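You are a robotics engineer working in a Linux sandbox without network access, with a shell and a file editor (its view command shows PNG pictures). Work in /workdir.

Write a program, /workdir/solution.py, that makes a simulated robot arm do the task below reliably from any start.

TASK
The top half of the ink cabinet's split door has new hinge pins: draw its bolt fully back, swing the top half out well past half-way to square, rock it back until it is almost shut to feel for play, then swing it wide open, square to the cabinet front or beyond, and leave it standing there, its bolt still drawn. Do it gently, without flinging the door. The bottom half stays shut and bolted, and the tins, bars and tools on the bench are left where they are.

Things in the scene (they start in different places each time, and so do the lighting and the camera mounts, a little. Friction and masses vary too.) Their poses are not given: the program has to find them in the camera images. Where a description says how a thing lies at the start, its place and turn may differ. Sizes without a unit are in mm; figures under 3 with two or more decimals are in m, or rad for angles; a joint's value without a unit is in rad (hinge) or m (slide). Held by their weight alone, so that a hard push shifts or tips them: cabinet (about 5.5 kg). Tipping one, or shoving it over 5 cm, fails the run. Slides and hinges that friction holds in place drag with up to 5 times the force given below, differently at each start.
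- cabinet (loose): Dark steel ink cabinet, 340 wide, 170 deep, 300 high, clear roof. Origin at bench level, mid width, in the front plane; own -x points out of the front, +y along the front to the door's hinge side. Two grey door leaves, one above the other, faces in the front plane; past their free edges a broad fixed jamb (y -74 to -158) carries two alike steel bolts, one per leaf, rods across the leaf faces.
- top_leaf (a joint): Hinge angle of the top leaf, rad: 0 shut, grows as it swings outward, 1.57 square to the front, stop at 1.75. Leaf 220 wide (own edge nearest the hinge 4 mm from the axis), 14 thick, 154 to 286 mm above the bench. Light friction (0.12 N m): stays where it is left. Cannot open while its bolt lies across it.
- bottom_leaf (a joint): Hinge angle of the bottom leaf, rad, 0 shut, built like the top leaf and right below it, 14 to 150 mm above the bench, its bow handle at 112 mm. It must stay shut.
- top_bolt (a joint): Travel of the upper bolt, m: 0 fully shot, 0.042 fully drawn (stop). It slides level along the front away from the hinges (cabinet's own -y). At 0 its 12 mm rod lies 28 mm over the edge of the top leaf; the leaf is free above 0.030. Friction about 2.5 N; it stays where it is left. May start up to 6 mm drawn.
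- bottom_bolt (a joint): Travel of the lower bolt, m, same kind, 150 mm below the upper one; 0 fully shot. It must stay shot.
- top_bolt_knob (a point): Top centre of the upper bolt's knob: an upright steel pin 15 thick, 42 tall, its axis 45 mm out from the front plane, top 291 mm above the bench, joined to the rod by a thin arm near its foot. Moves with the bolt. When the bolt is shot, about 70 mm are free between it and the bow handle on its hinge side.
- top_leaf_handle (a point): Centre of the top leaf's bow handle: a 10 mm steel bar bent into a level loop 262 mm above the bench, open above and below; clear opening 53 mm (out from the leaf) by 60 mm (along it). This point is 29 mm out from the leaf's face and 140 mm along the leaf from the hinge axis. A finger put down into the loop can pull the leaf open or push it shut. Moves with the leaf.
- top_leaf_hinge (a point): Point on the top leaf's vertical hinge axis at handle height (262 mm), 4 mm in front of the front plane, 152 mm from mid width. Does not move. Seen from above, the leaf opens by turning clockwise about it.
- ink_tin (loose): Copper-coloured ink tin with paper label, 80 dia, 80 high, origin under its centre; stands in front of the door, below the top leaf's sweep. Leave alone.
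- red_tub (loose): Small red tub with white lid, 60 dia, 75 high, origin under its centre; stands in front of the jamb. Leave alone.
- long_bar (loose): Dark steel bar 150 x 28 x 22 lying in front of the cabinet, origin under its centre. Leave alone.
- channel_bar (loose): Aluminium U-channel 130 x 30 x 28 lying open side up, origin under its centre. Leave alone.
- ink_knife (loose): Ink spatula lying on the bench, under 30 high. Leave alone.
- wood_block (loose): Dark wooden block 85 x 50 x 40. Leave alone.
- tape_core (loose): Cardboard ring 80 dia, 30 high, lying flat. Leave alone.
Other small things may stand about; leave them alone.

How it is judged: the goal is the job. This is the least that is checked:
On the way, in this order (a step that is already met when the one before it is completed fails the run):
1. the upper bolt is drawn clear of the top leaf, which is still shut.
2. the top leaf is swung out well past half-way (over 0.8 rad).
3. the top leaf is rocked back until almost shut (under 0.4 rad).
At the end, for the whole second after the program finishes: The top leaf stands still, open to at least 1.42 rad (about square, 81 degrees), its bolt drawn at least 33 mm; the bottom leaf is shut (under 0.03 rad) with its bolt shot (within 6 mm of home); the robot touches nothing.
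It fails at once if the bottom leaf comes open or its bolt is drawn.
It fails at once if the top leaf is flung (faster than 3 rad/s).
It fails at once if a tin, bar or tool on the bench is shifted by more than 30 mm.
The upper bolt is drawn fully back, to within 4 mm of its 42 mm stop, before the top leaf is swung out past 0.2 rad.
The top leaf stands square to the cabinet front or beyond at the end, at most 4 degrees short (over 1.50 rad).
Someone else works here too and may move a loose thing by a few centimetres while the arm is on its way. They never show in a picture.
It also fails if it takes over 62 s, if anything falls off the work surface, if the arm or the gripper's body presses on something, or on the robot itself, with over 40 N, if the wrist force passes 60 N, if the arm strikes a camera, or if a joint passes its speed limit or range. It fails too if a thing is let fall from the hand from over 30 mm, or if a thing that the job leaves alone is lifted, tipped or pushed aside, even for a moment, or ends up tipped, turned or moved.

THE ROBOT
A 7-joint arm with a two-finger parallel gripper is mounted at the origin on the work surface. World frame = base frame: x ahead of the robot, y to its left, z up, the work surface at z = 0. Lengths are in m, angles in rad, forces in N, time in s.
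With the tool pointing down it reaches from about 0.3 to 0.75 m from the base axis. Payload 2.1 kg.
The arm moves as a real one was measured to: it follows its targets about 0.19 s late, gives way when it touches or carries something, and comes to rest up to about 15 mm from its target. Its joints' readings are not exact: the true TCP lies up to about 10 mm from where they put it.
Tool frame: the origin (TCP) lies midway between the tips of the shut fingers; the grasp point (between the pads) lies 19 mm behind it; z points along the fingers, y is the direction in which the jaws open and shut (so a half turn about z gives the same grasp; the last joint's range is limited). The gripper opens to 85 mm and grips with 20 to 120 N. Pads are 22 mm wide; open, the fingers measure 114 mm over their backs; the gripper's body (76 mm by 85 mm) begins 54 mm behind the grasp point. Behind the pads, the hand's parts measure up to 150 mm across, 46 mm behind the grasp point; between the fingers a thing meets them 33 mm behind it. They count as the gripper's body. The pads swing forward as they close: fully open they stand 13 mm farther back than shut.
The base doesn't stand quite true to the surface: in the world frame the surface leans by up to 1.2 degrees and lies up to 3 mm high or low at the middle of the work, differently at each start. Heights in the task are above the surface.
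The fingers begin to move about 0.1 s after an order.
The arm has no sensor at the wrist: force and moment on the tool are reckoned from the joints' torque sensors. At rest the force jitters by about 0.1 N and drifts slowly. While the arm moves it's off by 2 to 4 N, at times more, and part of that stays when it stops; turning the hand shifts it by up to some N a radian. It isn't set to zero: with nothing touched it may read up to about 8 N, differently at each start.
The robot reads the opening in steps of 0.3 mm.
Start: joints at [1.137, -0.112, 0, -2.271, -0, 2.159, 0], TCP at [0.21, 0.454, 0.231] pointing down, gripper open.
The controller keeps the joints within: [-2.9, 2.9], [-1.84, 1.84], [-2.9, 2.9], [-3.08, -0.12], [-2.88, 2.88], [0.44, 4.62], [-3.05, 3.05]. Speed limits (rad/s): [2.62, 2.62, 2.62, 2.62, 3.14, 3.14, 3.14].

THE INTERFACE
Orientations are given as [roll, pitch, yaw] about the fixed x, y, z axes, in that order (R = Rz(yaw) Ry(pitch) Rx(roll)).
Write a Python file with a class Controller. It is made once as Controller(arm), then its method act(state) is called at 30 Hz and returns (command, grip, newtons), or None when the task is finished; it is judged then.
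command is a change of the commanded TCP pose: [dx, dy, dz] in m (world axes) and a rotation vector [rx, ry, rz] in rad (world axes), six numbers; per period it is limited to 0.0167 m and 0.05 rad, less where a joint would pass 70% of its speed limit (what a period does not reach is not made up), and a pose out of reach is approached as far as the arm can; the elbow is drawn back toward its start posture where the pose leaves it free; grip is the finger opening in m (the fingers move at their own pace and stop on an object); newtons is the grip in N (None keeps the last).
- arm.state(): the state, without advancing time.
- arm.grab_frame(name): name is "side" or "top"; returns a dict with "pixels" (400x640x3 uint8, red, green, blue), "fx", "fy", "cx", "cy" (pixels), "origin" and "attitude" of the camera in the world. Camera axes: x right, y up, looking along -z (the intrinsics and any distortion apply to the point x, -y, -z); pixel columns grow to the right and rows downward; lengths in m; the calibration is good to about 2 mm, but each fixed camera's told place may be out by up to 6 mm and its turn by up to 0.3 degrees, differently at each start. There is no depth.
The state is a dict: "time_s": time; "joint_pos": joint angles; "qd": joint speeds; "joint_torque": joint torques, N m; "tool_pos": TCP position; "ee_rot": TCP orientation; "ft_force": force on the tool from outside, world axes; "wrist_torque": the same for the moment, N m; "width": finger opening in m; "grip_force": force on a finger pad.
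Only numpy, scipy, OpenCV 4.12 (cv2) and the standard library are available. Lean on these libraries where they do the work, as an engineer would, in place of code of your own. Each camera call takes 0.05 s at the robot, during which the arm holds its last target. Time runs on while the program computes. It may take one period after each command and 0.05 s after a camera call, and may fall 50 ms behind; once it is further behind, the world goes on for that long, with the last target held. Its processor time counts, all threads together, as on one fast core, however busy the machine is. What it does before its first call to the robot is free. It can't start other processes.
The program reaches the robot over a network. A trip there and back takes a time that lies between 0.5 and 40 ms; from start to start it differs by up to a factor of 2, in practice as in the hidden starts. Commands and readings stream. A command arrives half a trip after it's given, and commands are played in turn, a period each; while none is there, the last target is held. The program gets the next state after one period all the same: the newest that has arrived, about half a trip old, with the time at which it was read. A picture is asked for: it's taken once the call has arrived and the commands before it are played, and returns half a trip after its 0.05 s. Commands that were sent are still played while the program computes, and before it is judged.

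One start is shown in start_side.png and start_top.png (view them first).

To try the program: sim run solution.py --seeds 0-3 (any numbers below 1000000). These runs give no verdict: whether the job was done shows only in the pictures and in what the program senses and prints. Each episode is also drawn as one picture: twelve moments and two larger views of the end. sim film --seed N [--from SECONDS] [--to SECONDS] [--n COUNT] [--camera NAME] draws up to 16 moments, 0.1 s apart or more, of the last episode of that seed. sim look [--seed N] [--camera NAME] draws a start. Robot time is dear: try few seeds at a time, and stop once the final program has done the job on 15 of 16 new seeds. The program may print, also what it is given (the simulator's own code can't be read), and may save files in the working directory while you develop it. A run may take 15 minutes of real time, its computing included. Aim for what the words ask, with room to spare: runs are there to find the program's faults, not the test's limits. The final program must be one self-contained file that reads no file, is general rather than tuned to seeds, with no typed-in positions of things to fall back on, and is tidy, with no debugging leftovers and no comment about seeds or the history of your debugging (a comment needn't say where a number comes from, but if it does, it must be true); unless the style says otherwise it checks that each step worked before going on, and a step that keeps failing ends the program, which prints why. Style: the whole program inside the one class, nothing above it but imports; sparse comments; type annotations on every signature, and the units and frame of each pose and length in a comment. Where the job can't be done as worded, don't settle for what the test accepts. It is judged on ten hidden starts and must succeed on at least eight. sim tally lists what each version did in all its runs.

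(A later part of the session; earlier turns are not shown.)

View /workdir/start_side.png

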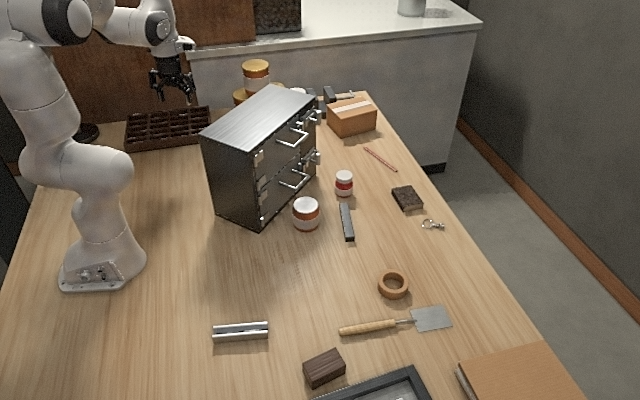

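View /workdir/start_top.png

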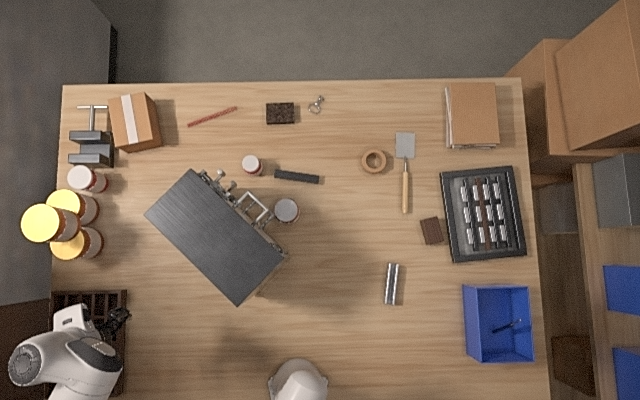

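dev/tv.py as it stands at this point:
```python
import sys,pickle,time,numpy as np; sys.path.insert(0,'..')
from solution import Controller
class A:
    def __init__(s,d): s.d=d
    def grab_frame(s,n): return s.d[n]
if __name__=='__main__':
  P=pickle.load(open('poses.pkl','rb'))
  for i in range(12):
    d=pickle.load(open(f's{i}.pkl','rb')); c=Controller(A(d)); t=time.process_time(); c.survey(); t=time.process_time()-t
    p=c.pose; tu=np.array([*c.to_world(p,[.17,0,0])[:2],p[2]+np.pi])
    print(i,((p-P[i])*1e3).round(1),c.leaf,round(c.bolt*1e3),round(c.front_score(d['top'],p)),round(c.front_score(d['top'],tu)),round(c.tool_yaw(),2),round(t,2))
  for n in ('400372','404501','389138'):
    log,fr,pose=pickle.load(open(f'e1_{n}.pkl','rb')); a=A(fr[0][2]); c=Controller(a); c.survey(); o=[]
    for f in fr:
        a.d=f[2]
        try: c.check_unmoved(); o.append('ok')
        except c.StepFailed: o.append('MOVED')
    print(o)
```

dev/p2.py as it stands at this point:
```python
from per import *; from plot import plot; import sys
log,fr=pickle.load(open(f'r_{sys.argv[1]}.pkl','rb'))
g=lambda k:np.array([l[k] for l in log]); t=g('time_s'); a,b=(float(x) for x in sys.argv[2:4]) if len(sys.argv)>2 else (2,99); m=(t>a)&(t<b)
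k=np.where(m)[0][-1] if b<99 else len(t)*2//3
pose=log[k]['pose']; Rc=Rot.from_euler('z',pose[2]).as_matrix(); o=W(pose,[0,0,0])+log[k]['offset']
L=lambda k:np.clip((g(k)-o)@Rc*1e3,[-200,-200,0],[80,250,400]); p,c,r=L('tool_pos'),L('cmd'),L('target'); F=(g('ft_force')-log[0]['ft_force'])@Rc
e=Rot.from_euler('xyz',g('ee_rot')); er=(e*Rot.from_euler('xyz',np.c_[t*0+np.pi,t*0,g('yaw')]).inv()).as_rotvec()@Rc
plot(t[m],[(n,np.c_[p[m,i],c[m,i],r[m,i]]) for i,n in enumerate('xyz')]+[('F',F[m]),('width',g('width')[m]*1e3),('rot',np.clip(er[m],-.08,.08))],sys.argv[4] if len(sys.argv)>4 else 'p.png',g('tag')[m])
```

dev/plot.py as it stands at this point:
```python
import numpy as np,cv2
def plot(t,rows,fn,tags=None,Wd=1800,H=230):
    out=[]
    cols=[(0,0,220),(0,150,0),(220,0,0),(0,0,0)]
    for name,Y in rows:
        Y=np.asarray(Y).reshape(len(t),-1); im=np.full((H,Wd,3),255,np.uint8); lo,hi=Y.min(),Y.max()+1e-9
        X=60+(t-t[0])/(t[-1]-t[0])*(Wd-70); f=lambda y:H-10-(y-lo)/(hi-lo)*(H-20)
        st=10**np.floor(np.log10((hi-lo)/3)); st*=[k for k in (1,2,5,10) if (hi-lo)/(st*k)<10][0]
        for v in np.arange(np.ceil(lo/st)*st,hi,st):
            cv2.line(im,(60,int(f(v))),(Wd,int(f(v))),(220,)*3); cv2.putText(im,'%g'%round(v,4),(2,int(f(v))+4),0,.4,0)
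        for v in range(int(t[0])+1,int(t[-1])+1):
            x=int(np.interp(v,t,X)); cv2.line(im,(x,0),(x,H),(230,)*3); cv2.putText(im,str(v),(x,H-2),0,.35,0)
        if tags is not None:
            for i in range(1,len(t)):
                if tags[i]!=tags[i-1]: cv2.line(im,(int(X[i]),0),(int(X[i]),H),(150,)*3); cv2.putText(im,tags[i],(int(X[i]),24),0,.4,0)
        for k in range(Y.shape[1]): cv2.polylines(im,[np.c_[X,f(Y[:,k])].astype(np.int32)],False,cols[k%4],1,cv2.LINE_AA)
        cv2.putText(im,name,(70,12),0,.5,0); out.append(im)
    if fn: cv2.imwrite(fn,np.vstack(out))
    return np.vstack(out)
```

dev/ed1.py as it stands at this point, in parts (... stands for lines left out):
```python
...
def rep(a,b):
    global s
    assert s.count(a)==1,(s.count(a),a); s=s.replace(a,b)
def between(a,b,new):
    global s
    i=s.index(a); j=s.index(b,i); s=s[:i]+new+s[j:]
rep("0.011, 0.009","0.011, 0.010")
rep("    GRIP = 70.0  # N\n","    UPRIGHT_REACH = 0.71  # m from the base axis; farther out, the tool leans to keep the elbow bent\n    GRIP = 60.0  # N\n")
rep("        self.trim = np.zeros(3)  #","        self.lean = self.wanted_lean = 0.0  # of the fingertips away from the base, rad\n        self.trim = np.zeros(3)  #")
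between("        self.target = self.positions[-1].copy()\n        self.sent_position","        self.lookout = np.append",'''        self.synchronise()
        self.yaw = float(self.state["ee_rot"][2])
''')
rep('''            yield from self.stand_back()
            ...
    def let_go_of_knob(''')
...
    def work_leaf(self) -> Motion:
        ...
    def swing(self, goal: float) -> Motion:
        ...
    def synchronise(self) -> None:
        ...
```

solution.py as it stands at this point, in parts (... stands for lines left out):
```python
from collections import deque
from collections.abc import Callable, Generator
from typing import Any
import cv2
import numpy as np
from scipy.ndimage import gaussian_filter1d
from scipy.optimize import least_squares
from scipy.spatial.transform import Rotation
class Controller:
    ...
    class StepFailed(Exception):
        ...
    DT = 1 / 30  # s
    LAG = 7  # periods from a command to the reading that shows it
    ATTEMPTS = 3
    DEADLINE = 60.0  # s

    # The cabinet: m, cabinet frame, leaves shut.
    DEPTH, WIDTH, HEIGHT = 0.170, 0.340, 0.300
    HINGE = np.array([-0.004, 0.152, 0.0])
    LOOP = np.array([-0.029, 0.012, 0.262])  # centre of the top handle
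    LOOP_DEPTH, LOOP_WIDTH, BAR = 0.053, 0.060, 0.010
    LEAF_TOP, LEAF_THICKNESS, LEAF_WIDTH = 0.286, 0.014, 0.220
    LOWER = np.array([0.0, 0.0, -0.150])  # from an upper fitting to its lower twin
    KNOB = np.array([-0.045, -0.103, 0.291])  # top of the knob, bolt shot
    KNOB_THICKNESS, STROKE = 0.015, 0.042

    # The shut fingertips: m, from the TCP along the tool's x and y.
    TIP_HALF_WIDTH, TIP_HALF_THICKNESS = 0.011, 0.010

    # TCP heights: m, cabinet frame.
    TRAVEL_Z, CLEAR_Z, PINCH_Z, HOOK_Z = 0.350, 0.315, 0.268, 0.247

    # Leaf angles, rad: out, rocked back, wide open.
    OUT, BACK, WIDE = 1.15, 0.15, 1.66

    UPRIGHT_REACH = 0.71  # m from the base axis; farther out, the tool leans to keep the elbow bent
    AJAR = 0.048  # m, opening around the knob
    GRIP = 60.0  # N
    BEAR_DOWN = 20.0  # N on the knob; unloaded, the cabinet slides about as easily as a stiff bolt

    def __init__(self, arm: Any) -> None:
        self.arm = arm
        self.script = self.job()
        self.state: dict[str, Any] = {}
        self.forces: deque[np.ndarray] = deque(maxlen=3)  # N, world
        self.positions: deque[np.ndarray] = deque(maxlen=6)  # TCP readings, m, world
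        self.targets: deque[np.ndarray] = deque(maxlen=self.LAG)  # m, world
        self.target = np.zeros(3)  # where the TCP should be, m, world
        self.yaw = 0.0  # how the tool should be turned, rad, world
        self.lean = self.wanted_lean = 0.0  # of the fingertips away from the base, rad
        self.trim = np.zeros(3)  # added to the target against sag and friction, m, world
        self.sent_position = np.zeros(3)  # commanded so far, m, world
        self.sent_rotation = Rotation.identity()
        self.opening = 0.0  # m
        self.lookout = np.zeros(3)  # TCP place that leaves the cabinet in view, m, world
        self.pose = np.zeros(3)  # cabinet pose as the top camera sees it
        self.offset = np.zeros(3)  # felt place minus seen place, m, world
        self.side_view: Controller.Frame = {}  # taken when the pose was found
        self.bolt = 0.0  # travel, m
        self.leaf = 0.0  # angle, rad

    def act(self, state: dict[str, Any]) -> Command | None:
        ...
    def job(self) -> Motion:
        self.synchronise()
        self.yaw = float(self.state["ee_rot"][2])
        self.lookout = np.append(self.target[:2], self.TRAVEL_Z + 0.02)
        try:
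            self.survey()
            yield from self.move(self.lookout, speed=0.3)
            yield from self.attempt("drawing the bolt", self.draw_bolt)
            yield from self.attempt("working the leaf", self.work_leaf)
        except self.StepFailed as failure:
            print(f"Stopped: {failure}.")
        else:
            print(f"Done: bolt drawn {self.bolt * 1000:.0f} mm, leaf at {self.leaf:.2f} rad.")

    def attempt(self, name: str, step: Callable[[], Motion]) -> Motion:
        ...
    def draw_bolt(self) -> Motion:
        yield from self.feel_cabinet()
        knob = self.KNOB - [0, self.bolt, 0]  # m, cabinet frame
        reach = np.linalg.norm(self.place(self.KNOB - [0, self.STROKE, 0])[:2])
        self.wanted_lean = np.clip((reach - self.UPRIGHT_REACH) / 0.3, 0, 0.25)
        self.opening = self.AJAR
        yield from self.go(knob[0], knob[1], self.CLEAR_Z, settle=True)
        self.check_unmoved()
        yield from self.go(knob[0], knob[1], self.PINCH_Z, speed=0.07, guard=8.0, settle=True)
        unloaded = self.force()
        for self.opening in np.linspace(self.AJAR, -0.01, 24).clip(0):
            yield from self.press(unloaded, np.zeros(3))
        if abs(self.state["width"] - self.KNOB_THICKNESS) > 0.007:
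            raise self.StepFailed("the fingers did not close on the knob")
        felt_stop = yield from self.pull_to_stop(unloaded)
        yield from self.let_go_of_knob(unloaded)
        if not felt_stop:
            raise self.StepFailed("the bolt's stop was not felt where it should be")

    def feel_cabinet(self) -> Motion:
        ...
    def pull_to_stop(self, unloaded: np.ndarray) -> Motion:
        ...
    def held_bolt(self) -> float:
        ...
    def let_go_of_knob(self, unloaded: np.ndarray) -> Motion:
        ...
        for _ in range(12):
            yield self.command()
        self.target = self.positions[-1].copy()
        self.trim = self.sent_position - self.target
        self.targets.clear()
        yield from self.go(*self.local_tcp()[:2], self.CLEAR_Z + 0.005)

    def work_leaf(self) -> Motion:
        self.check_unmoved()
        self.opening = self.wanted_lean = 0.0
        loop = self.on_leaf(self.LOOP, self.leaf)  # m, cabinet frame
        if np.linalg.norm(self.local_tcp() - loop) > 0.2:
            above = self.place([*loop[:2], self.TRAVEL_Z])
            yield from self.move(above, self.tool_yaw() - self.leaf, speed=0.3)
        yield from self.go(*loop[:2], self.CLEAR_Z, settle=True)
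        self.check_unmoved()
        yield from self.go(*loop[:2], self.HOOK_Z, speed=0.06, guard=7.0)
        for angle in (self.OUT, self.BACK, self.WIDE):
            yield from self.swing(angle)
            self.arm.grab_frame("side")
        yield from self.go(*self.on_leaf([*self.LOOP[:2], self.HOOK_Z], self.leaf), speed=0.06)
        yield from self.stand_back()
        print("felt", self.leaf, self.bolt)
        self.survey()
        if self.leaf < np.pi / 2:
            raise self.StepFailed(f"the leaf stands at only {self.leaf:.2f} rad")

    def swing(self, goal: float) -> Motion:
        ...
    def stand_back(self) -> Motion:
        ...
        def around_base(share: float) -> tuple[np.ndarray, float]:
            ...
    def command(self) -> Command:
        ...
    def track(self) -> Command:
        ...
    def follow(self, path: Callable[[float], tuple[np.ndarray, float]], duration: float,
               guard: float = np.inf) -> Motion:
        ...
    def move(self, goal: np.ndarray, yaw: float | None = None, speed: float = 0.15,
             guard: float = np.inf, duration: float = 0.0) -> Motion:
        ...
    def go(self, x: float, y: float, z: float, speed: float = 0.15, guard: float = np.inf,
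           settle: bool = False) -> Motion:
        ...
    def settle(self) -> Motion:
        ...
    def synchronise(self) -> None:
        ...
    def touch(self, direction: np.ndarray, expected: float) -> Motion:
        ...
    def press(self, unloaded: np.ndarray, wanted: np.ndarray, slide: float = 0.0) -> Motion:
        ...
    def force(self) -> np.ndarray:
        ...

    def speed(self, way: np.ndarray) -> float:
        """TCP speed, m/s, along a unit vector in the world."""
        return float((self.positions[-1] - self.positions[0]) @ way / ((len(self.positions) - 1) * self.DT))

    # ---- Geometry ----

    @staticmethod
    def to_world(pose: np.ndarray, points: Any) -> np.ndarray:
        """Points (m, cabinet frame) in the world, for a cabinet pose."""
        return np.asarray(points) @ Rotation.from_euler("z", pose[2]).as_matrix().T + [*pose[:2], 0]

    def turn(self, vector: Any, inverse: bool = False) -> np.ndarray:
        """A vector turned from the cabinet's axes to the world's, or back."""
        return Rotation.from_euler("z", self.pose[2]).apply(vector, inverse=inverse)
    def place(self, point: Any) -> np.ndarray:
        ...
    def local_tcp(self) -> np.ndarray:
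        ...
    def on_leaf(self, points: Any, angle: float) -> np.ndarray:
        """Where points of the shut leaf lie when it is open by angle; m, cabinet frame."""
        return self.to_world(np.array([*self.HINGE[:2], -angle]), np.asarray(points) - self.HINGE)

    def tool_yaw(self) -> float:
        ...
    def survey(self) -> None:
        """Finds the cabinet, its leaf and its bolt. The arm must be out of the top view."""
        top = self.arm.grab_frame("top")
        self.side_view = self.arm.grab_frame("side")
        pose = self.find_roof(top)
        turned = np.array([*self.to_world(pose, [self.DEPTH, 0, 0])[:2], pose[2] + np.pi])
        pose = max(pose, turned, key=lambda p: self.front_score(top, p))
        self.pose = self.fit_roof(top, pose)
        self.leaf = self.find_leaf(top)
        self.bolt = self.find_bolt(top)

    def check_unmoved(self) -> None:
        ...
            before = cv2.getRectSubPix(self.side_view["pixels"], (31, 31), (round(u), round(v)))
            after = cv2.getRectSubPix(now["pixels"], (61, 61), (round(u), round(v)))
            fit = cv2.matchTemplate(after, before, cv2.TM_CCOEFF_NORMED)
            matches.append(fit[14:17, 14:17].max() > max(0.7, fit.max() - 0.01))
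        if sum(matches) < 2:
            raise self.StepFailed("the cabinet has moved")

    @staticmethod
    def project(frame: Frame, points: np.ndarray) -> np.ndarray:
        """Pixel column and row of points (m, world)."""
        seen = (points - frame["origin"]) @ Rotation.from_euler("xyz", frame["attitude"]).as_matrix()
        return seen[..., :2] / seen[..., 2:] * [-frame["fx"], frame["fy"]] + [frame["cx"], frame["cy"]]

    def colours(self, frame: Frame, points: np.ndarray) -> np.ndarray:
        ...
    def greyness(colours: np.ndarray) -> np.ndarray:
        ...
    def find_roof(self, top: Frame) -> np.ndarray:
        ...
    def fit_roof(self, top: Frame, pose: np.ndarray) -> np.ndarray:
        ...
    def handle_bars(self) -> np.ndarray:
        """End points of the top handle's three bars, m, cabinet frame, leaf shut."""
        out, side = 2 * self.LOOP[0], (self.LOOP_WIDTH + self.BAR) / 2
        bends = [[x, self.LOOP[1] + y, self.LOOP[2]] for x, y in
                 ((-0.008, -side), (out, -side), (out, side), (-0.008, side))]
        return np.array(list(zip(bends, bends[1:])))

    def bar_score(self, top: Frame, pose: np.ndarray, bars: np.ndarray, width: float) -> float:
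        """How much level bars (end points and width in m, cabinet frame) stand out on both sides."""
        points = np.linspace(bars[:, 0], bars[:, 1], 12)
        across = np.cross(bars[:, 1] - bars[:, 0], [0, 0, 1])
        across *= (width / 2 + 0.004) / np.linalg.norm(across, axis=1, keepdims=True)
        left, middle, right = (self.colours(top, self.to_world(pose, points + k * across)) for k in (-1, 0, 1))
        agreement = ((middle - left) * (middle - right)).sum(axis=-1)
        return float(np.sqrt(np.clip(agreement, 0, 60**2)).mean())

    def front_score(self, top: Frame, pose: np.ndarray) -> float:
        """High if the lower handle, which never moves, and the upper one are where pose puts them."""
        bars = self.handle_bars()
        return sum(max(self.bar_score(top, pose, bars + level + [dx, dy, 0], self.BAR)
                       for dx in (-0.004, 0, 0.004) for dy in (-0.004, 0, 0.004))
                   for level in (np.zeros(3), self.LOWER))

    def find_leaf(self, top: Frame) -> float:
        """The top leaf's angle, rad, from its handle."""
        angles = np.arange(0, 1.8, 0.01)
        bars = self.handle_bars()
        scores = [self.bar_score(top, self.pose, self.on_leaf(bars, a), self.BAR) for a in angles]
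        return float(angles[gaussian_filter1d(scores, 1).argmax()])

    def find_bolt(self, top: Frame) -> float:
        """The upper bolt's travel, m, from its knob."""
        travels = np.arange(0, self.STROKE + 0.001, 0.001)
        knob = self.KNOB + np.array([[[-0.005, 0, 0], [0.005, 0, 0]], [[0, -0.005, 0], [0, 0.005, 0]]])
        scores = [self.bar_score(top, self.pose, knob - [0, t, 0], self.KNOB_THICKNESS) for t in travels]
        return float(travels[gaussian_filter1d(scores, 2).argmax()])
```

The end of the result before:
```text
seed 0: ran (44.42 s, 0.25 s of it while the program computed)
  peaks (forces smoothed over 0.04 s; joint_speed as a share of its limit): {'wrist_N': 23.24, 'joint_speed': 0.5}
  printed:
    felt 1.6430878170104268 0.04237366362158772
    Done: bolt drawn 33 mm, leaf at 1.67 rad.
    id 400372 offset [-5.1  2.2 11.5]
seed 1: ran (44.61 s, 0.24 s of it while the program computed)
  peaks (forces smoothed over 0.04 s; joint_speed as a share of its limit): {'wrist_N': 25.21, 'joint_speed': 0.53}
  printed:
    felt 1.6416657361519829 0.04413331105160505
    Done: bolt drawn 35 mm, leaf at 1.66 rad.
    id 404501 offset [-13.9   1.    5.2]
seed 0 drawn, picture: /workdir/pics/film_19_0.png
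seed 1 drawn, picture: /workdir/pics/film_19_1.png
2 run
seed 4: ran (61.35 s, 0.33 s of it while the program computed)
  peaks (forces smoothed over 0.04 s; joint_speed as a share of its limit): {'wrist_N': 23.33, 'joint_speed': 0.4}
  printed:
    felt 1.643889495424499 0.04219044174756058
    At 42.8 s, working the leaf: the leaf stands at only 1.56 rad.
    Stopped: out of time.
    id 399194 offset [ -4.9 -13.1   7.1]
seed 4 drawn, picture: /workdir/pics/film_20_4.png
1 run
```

```bash
cd /workdir/dev; cat > fin.py <<'E'
from tv import *; import cv2
ids=sys.argv[1:]; rows=[]
for k in ids:
    log,fr=pickle.load(open(f'r_{k}.pkl','rb'))
    tops=[f for t,n,f in fr if n=='top']; r=[]
    for f in (tops[0],tops[-1]):
        c=Controller(A({'top':f,'side':None})); c.survey()
        X,Y=np.meshgrid(np.arange(-.25,.03,.0007),np.arange(-.2,.27,.0007),indexing='ij')
        im=c.colours(f,c.to_world(c.pose,np.stack([X,Y,X*0+.286],-1))).astype(np.uint8)[...,::-1].copy()
        px=lambda p:(int((p[1]+.2)/.0007),int((p[0]+.25)/.0007))
        for y in (-.103,-.145): cv2.line(im,px([-.075,y]),px([-.056,y]),(0,255,0))
        for a in (np.pi/2,1.75): cv2.line(im,px(c.on_leaf([.007,-.075,0],a)),px(c.on_leaf([.007,-.1,0],a)),(0,255,0))
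        cv2.putText(im,'%s leaf %.2f bolt %.0f'%(k,c.leaf,c.bolt*1e3),(5,15),0,.5,(255,0,0),2); r.append(im); print(k,c.pose.round(4))
    rows.append(np.hstack(r))
cv2.imwrite('f.png',np.vstack(rows))
E
python3 fin.py 400372 404501 399194; python3 p2.py 399194 12 42
```

View /workdir/dev/f.png

View /workdir/dev/p.png

```text
400372 [0.5749 0.2053 2.1098]
400372 [0.5753 0.2054 2.114 ]
404501 [0.5616 0.2239 2.6219]
404501 [0.5616 0.2237 2.6216]
399194 [0.5972 0.0221 1.8439]
399194 [0.597  0.022  1.8416]
```

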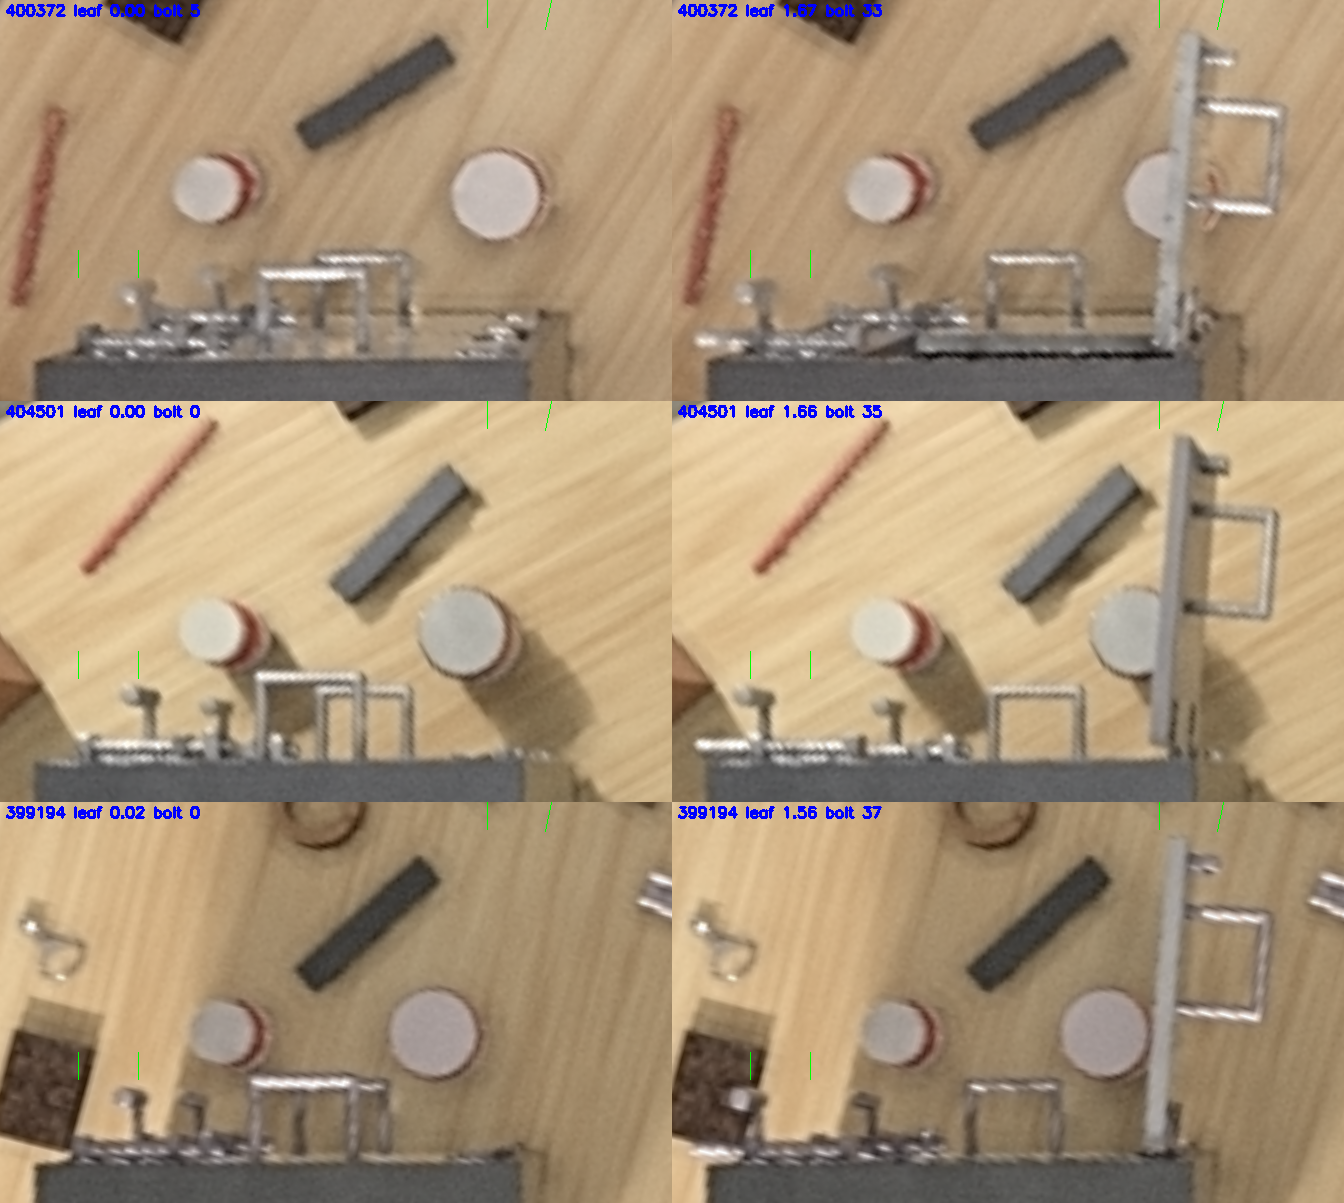

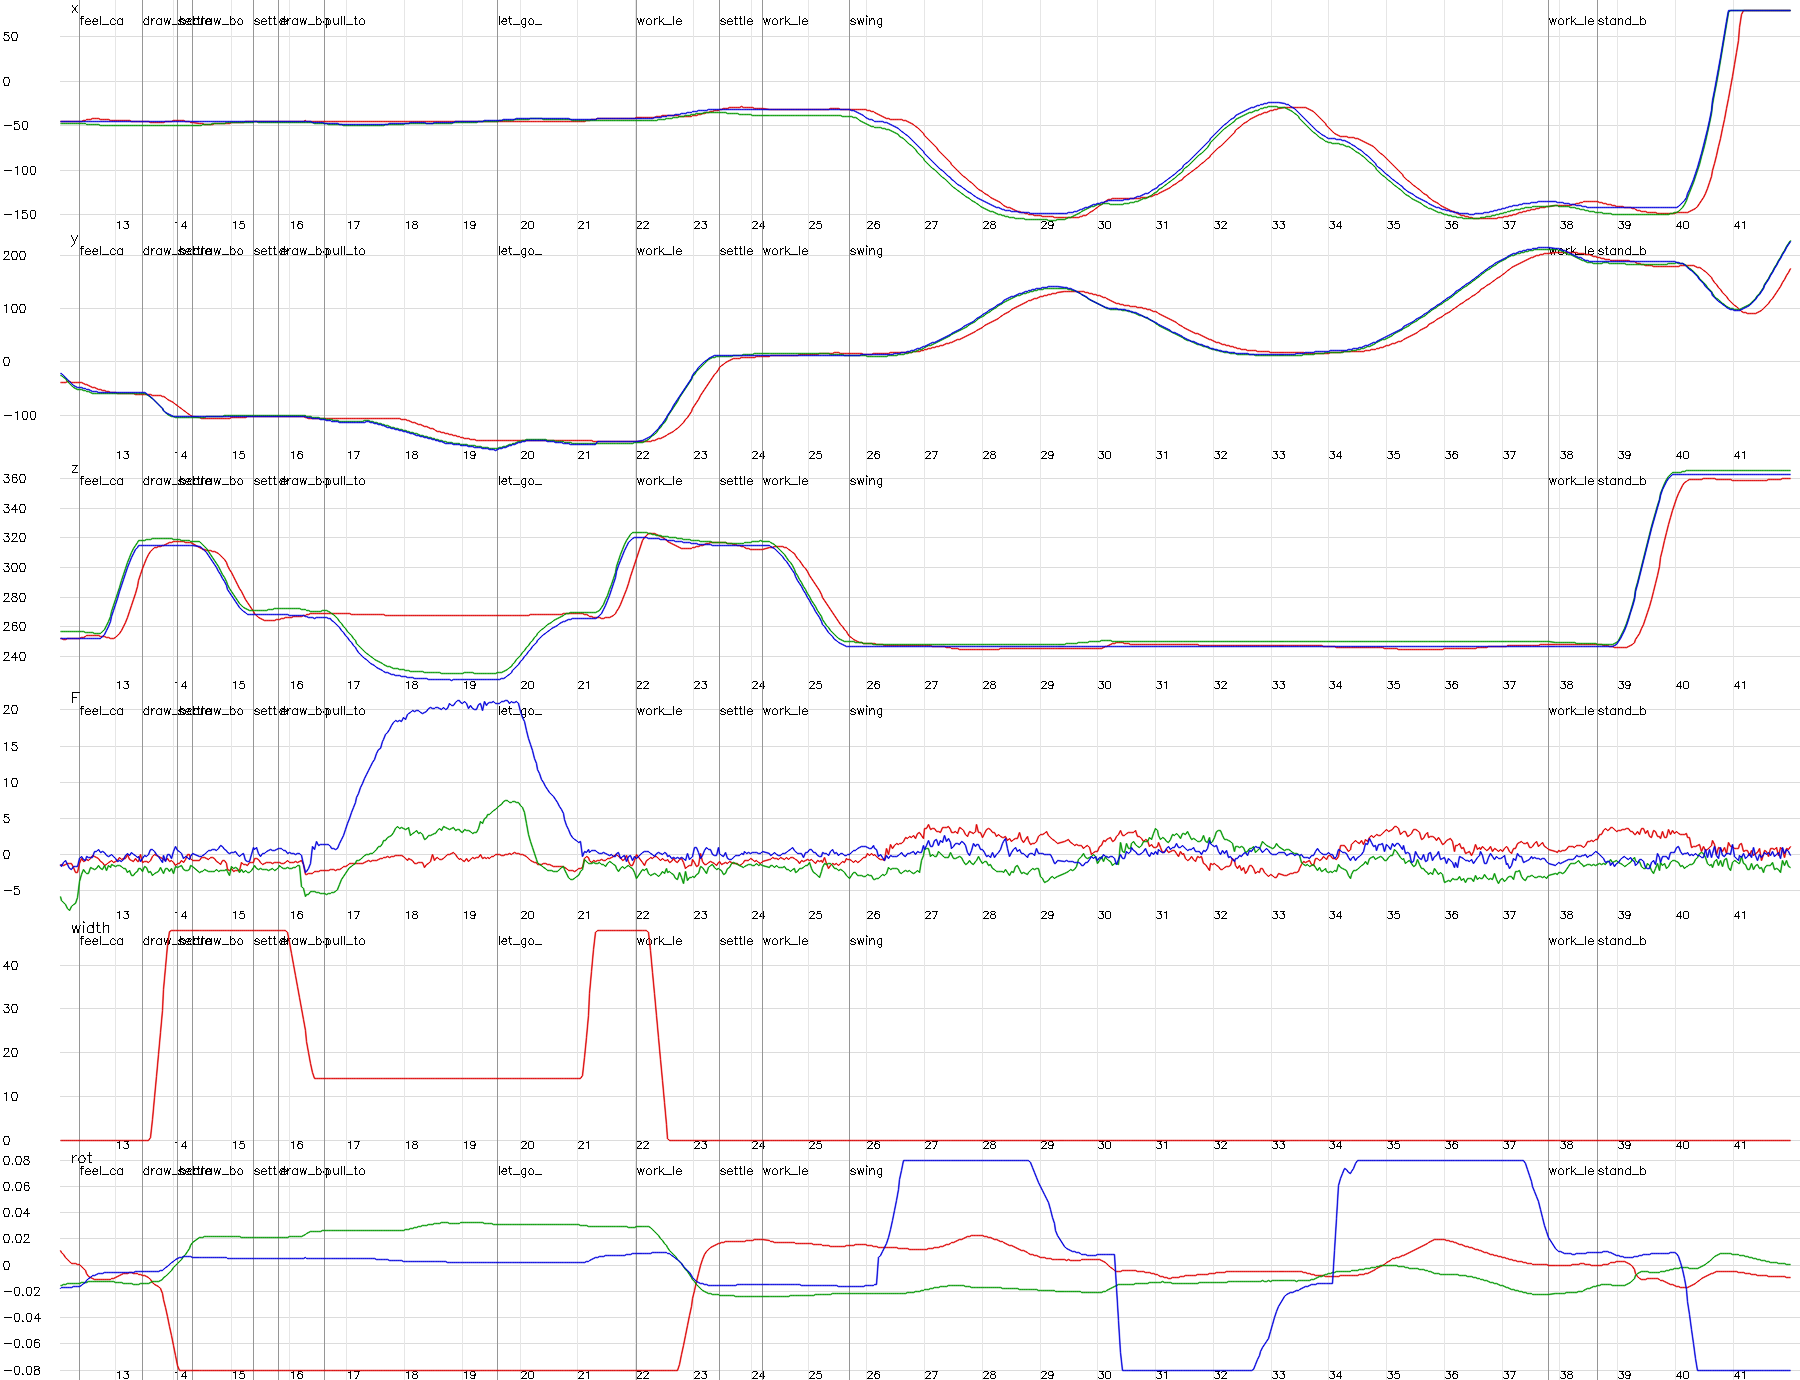

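```bash
cd /workdir/dev; cat > t2.py <<'E'
from tv import *; import cv2; from plot import plot
from scipy.ndimage import gaussian_filter1d
def warm(c): return (c[...,0]-c[...,2])/(c.sum(-1)+1)
def gs(c,top,bars,w):
    pts=np.linspace(bars[:,0],bars[:,1],16); ac=np.cross(bars[:,1]-bars[:,0],[0,0,1]); ac/=np.linalg.norm(ac,axis=1,keepdims=True)
    v=[c.greyness(c.colours(top,c.to_world(c.pose,pts+k*ac))) for k in (-w/2-.004,-w/4,w/4,w/2+.004)]
    return (v[1]+v[2]-v[0]-v[3]).mean()/2
rows=[];ims=[];rb=[]
an=np.arange(0,1.8,.01); tr=np.arange(-.01,.055,.001)
for k in ('400372','404501','399194','389138'):
    log,fr=pickle.load(open(f'r_{k}.pkl','rb')); f=[f for t,n,f in fr if n=='top'][-1]; f0=fr[0][2]
    c=Controller(A({'top':f,'side':None})); c.survey(); H=c.handle_bars(); E=np.array([[[.007,-.065,.286],[.007,.12,.286]]])
    S=np.array([[c.bar_score(f,c.pose,c.on_leaf(H,a),.01)/60,c.bar_score(f,c.pose,c.on_leaf(E,a),.014)/60,gs(c,f,c.on_leaf(H,a),.01),gs(c,f,c.on_leaf(E,a),.014)] for a in an])
    print(k,an[gaussian_filter1d(S,1,axis=0).argmax(0)]); rows.append((k,S))
    K=c.KNOB+np.array([[[-0.005,0,0],[0.005,0,0]],[[0,-0.005,0],[0,0.005,0]]])
    for ff in (f0,f): print('  bolt',tr[gaussian_filter1d([gs(c,ff,K-[0,t,0],.015) for t in tr],2).argmax()].round(3))
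    if k!='389138':
        sides=[(t,f) for t,n,f in fr if n=='side' and 26<t<39][:3]
        ims.append(np.hstack([cv2.resize(f['pixels'][60:270,190:430,::-1],None,fx=2.5,fy=2.5,interpolation=cv2.INTER_CUBIC) for t,f in sides]))
plot(an*10,rows,'p.png'); cv2.imwrite('d.png',np.vstack(ims))
E
python3 t2.py
```

View /workdir/dev/p.png

View /workdir/dev/d.png

```text
400372 [1.67 1.67 1.67 1.67]
  bolt 0.005
  bolt 0.043
404501 [1.66 1.57 1.62 1.64]
  bolt 0.005
  bolt 0.047
399194 [1.56 1.62 1.62 1.62]
  bolt 0.009
  bolt 0.048
389138 [1.62 1.61 1.61 1.61]
  bolt 0.013
  bolt 0.042
```

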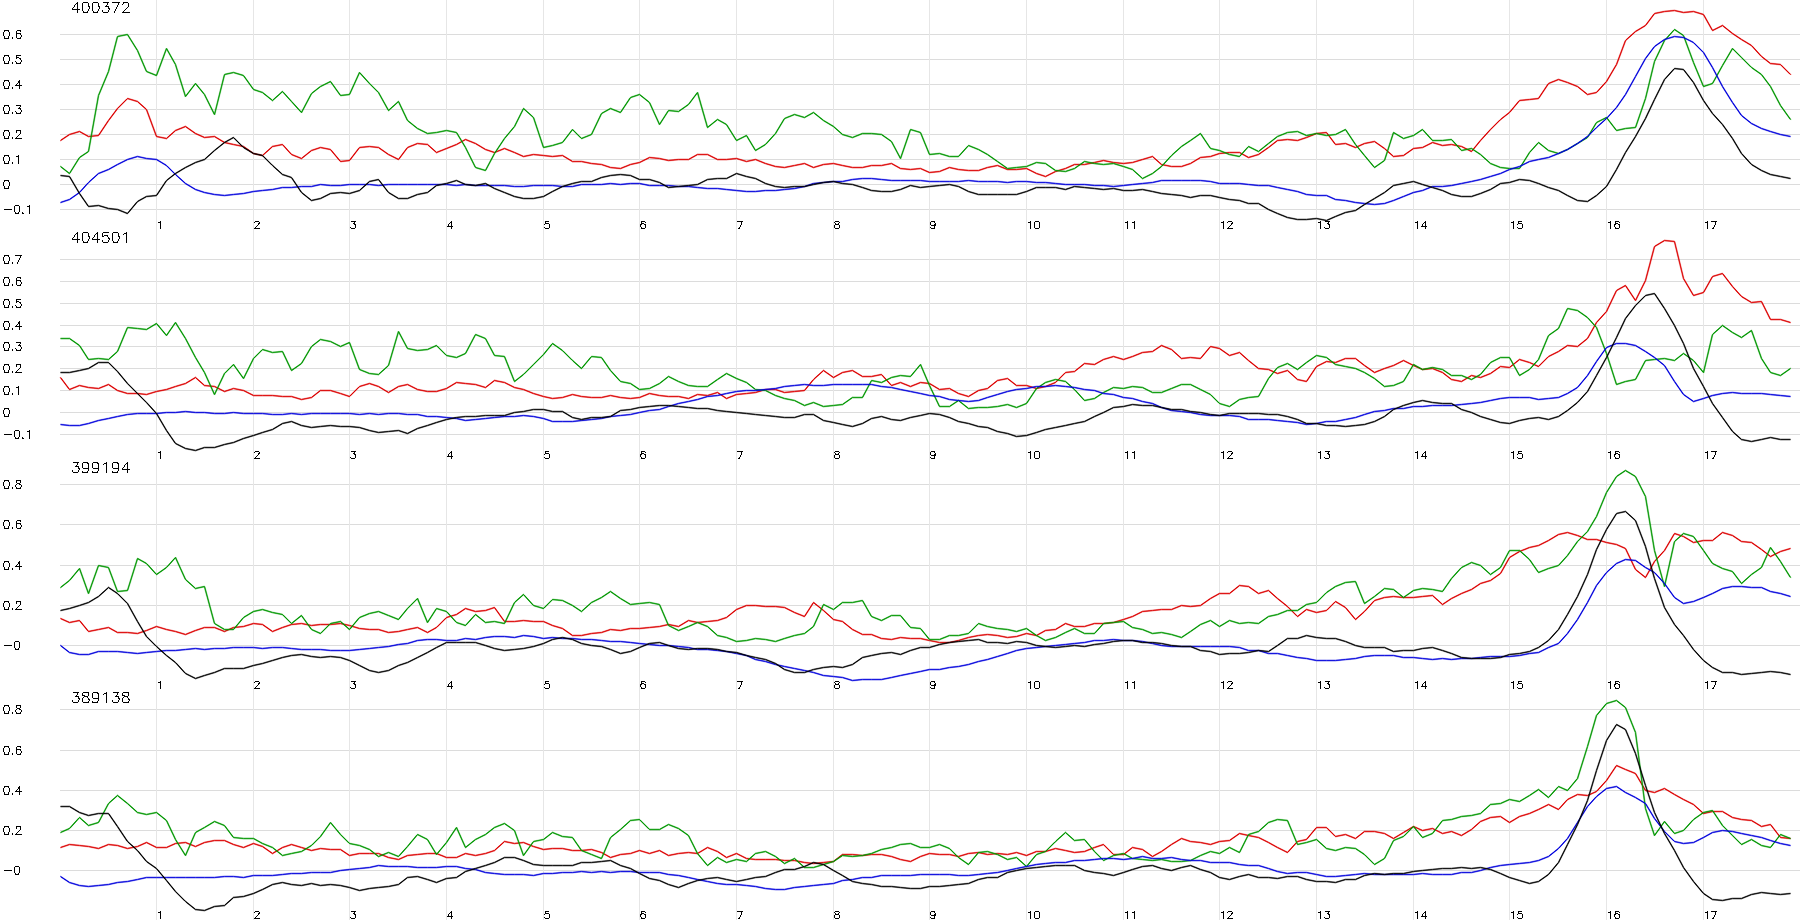

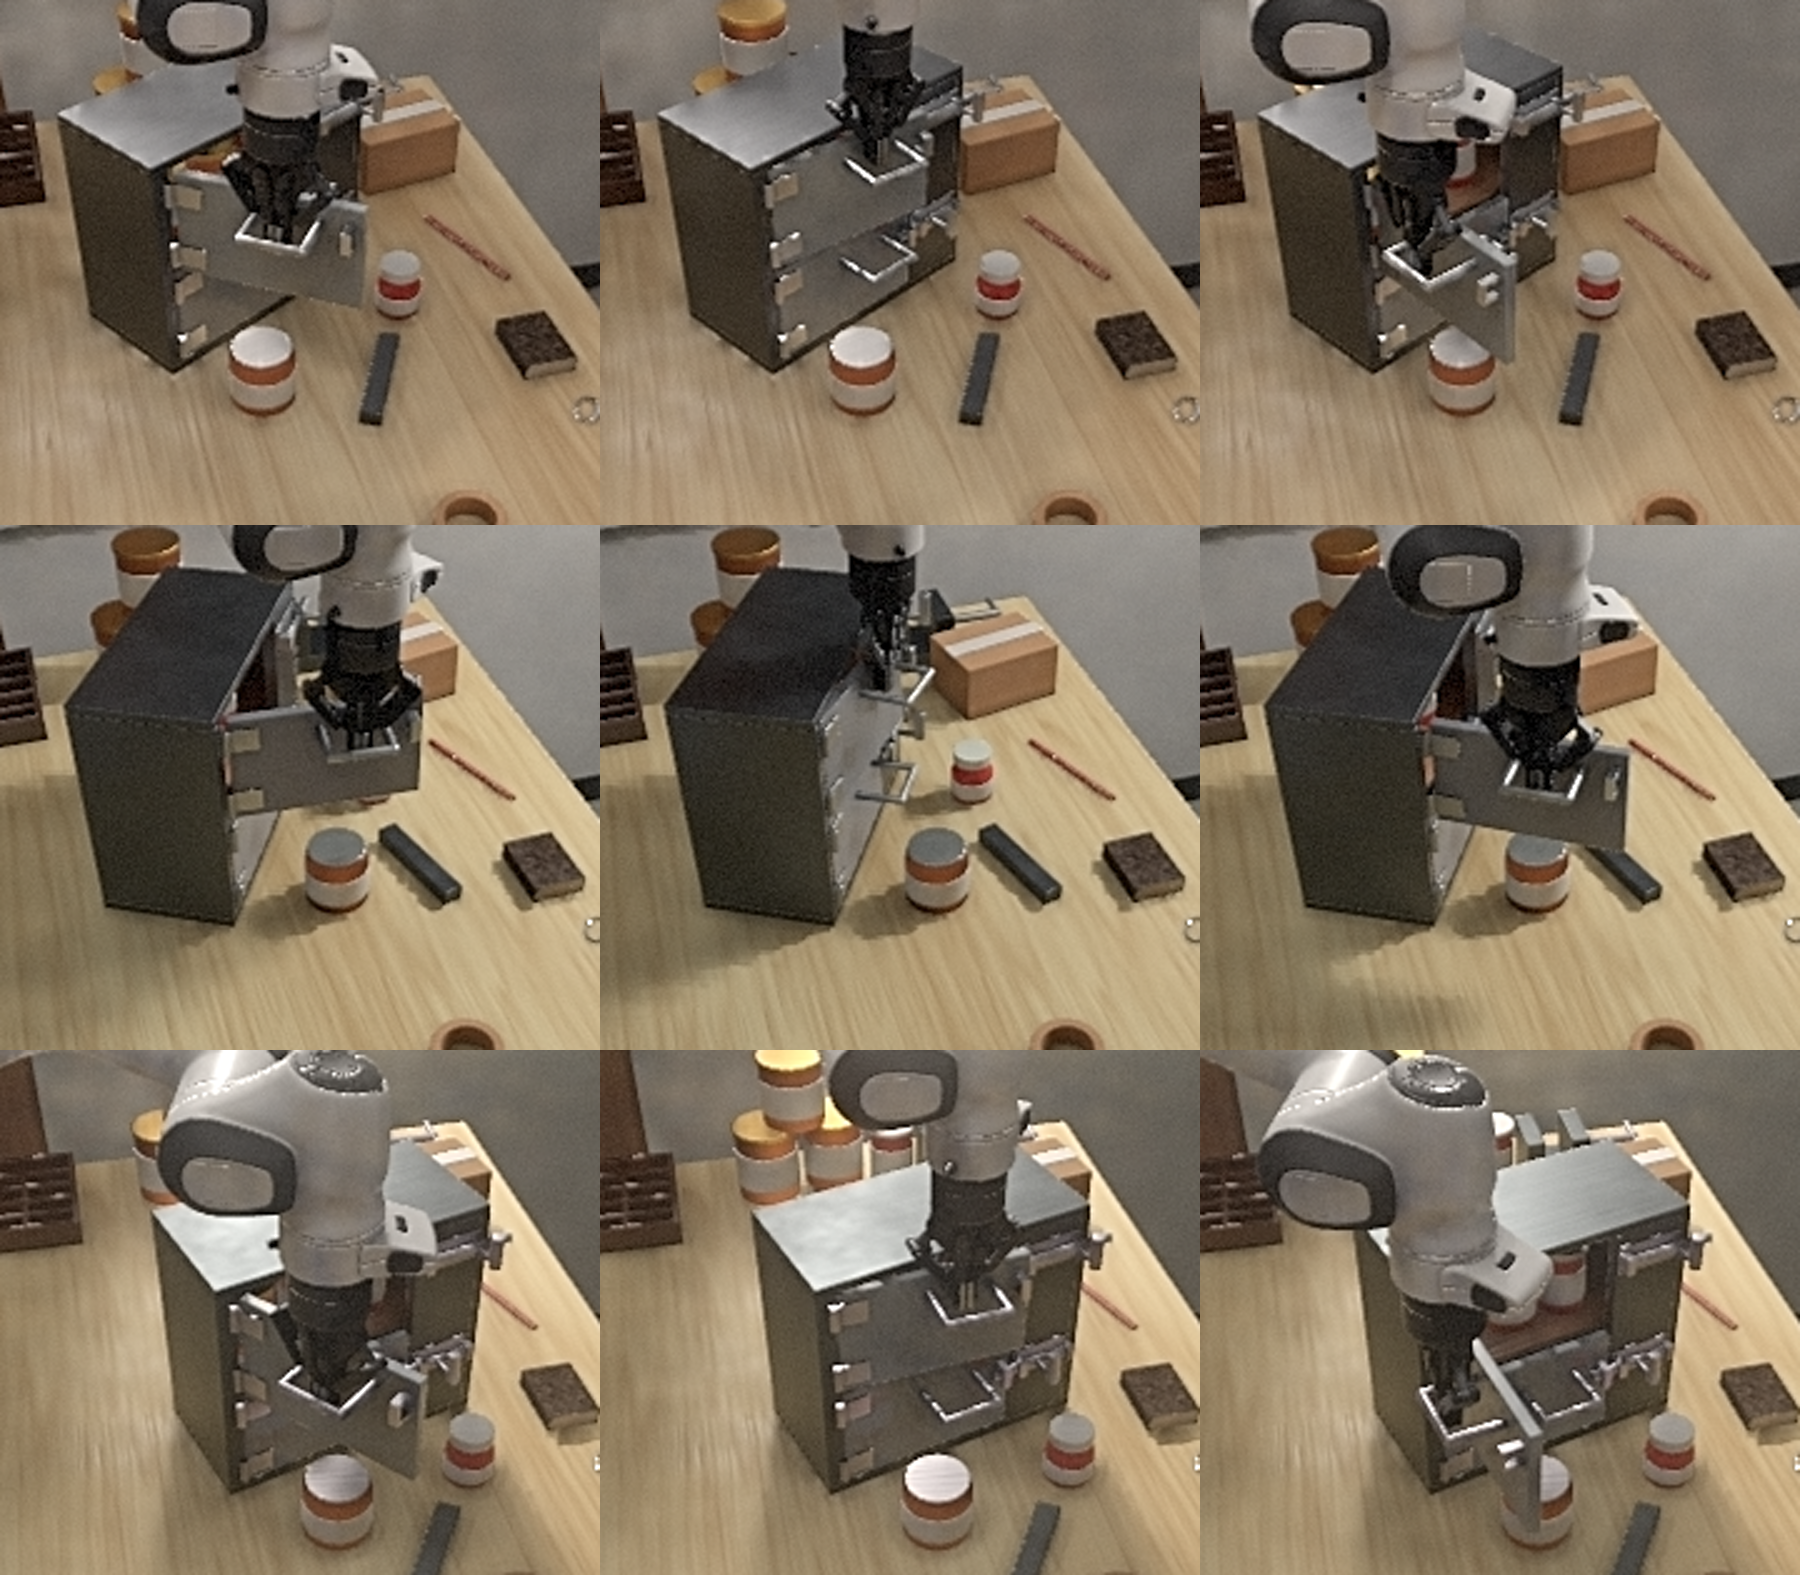

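```bash
cd /workdir; cat > dev/ed2.py <<'E'
exec(open('dev/ed1.py').read().split('rep("0.011, 0.009"')[0])
rep("1.15, 0.15, 1.66","1.15, 0.15, 1.67")
rep("        self.bolt = 0.0  # travel, m\n        self.leaf = 0.0  # angle, rad\n",'''        self.bolt = 0.0  # travel, m
        self.leaf = 0.0  # angle, rad
        self.swings = [self.OUT, self.BACK]  # still to be made before the leaf is left wide open
''')
rep('''            yield from self.attempt("working the leaf", self.work_leaf)
''','''            yield from self.attempt("working the leaf", self.work_leaf)
            if self.bolt < self.STROKE - 0.012:
                raise self.StepFailed("the leaf is open, but its bolt does not look drawn")
''')
rep('''f"Done: bolt drawn {self.bolt * 1000:.0f} mm, leaf at {self.leaf:.2f} rad."''','''f"Done: the bolt is drawn and the leaf stands at {self.leaf:.2f} rad."''')
rep("        knob = self.KNOB - [0, self.bolt, 0]  #","        knob = self.KNOB - [0, max(self.bolt, 0.003), 0]  #")
rep('''    def work_leaf(self) -> Motion:
''','''    def work_leaf(self) -> Motion:
        if not self.swings and self.leaf >= np.pi / 2:
            return
''')
between("        for angle in (self.OUT","        yield from self.go(*self.on_leaf([*self.LOOP[:2], self.HOOK_Z], self.leaf), speed=0.06)",'''        while self.swings:
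            before, start = self.arm.grab_frame("side"), self.leaf
            yield from self.swing(self.swings[0])
            self.check_leaf_followed(before, start)
            self.swings.pop(0)
        yield from self.swing(self.WIDE)
''')
rep('''        print("felt", self.leaf, self.bolt)\n''','')
rep('''        self.leaf = self.find_leaf(top)
        self.bolt = self.find_bolt(top)
''','''        if self.bolt:  # until the knob has been pulled, both are known to be home
            self.leaf = self.find_leaf(top)
            self.bolt = self.find_bolt(top)
''')
rep('''    @staticmethod
    def project(''','''    def check_leaf_followed(self, before: Frame, start: float) -> None:
        """After a long swing from start (rad), the picture must differ at the leaf's outer place."""
        if abs(self.leaf - start) < 0.5:
            return
        ys, zs = np.meshgrid(np.linspace(-0.06, 0.02, 20), np.linspace(0.165, 0.210, 12))  # below the hand
        face = self.on_leaf(np.stack([np.zeros_like(ys), ys, zs], axis=-1).reshape(-1, 3), max(start, self.leaf))
        face = self.to_world(self.pose, face)[None]
        change = np.abs(self.colours(self.arm.grab_frame("side"), face) - self.colours(before, face))
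        print("change", change.mean(), self.leaf)
        if change.mean() < 10:
            raise self.StepFailed("the leaf did not follow the fingers")

    @staticmethod
    def project(''')
between("    def bar_score(","    def front_score",'''    def bar_score(self, top: Frame, pose: np.ndarray, bars: np.ndarray, width: float) -> float:
        """How much greyer level bars (end points and width in m, cabinet frame) are than their sides."""
        points = np.linspace(bars[:, 0], bars[:, 1], 16).reshape(-1, 3)
        across = np.cross(bars[:, 1] - bars[:, 0], [0, 0, 1])
        across = np.tile(across / np.linalg.norm(across, axis=1, keepdims=True), (16, 1))
        shifts = np.array([-width / 2 - 0.004, -width / 4, width / 4, width / 2 + 0.004])
        grey = self.greyness(self.colours(top, self.to_world(pose, points + shifts[:, None, None] * across)))
        return float(grey.mean(axis=1) @ [-0.5, 0.5, 0.5, -0.5])

''')
between("    def find_leaf(","        return float(angles",'''    def find_leaf(self, top: Frame) -> float:
        """The top leaf's angle, rad, from its handle and its upper edge."""
        angles = np.arange(0, 1.8, 0.01)
        handle = self.handle_bars()
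        edge = np.array([[[self.LEAF_THICKNESS / 2, y, self.LEAF_TOP] for y in (-0.065, 0.120)]])
        scores = [self.bar_score(top, self.pose, self.on_leaf(handle, a), self.BAR)
                  + self.bar_score(top, self.pose, self.on_leaf(edge, a), self.LEAF_THICKNESS) for a in angles]
''')
rep("LEAF_TOP, LEAF_THICKNESS, LEAF_WIDTH = 0.286, 0.014, 0.220","LEAF_TOP, LEAF_THICKNESS = 0.286, 0.014")
rep('''        return self.to_world(np.array([*self.HINGE[:2], -angle]), np.asarray(points) - self.HINGE)''','''        return self.to_world(np.array([*self.HINGE[:2], -angle]), np.asarray(points) - self.HINGE)''')
open('solution.py','w').write(s)
E
python3 dev/ed2.py; cd dev; sed -i 's/c.leaf,round(c.bolt\*1e3),round(c.front_score(d\[.top.\],p)),round(c.front_score(d\[.top.\],tu))/c.find_leaf(d["top"]),round(c.find_bolt(d["top"])*1e3),round(c.front_score(d["top"],p),2),round(c.front_score(d["top"],tu),2)/' tv.py; sed -i 's/c.survey()/c.bolt=1; c.survey()/' fin.py; python3 tv.py
```

```text
0 [ 0.1  0.2 -2.3] 0.0 5 0.62 0.1 2.11 0.12
1 [-0.2 -1.  -5.6] 0.0 6 0.72 0.01 2.62 0.14
2 [-1.2 -0.9 -3.7] 0.0 13 0.88 0.01 2.22 0.13
3 [-0.2  0.6  3.1] 0.0 6 0.68 0.0 2.67 0.14
4 [-1.5 -0.7 -1.1] 0.0 9 0.8 0.01 1.84 0.14
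5 [ 0.1 -0.1 -3.5] 0.02 6 0.73 0.01 2.37 0.15
6 [-0.   0.3 -1.3] 0.0 5 1.0 0.02 2.77 0.13
7 [1.1 0.5 3.8] 0.0 3 0.5 0.11 1.94 0.13
8 [-0.  -0.1  0.5] 0.0 3 0.99 0.02 2.76 0.14
9 [0.9 0.3 3.6] 0.0 10 0.64 0.01 2.03 0.12
10 [ 0.1  0.1 -0.1] 0.0 4 0.58 0.01 2.21 0.12
11 [-0.8 -1.  -5.3] 0.0 7 1.0 0.01 2.44 0.11
['ok', 'ok', 'ok', 'ok', 'ok', 'ok', 'ok', 'MOVED', 'MOVED']
['ok', 'ok', 'ok', 'ok', 'ok', 'ok', 'ok', 'MOVED', 'MOVED']
['ok', 'ok', 'ok', 'ok', 'ok', 'ok', 'ok', 'MOVED', 'MOVED']
```

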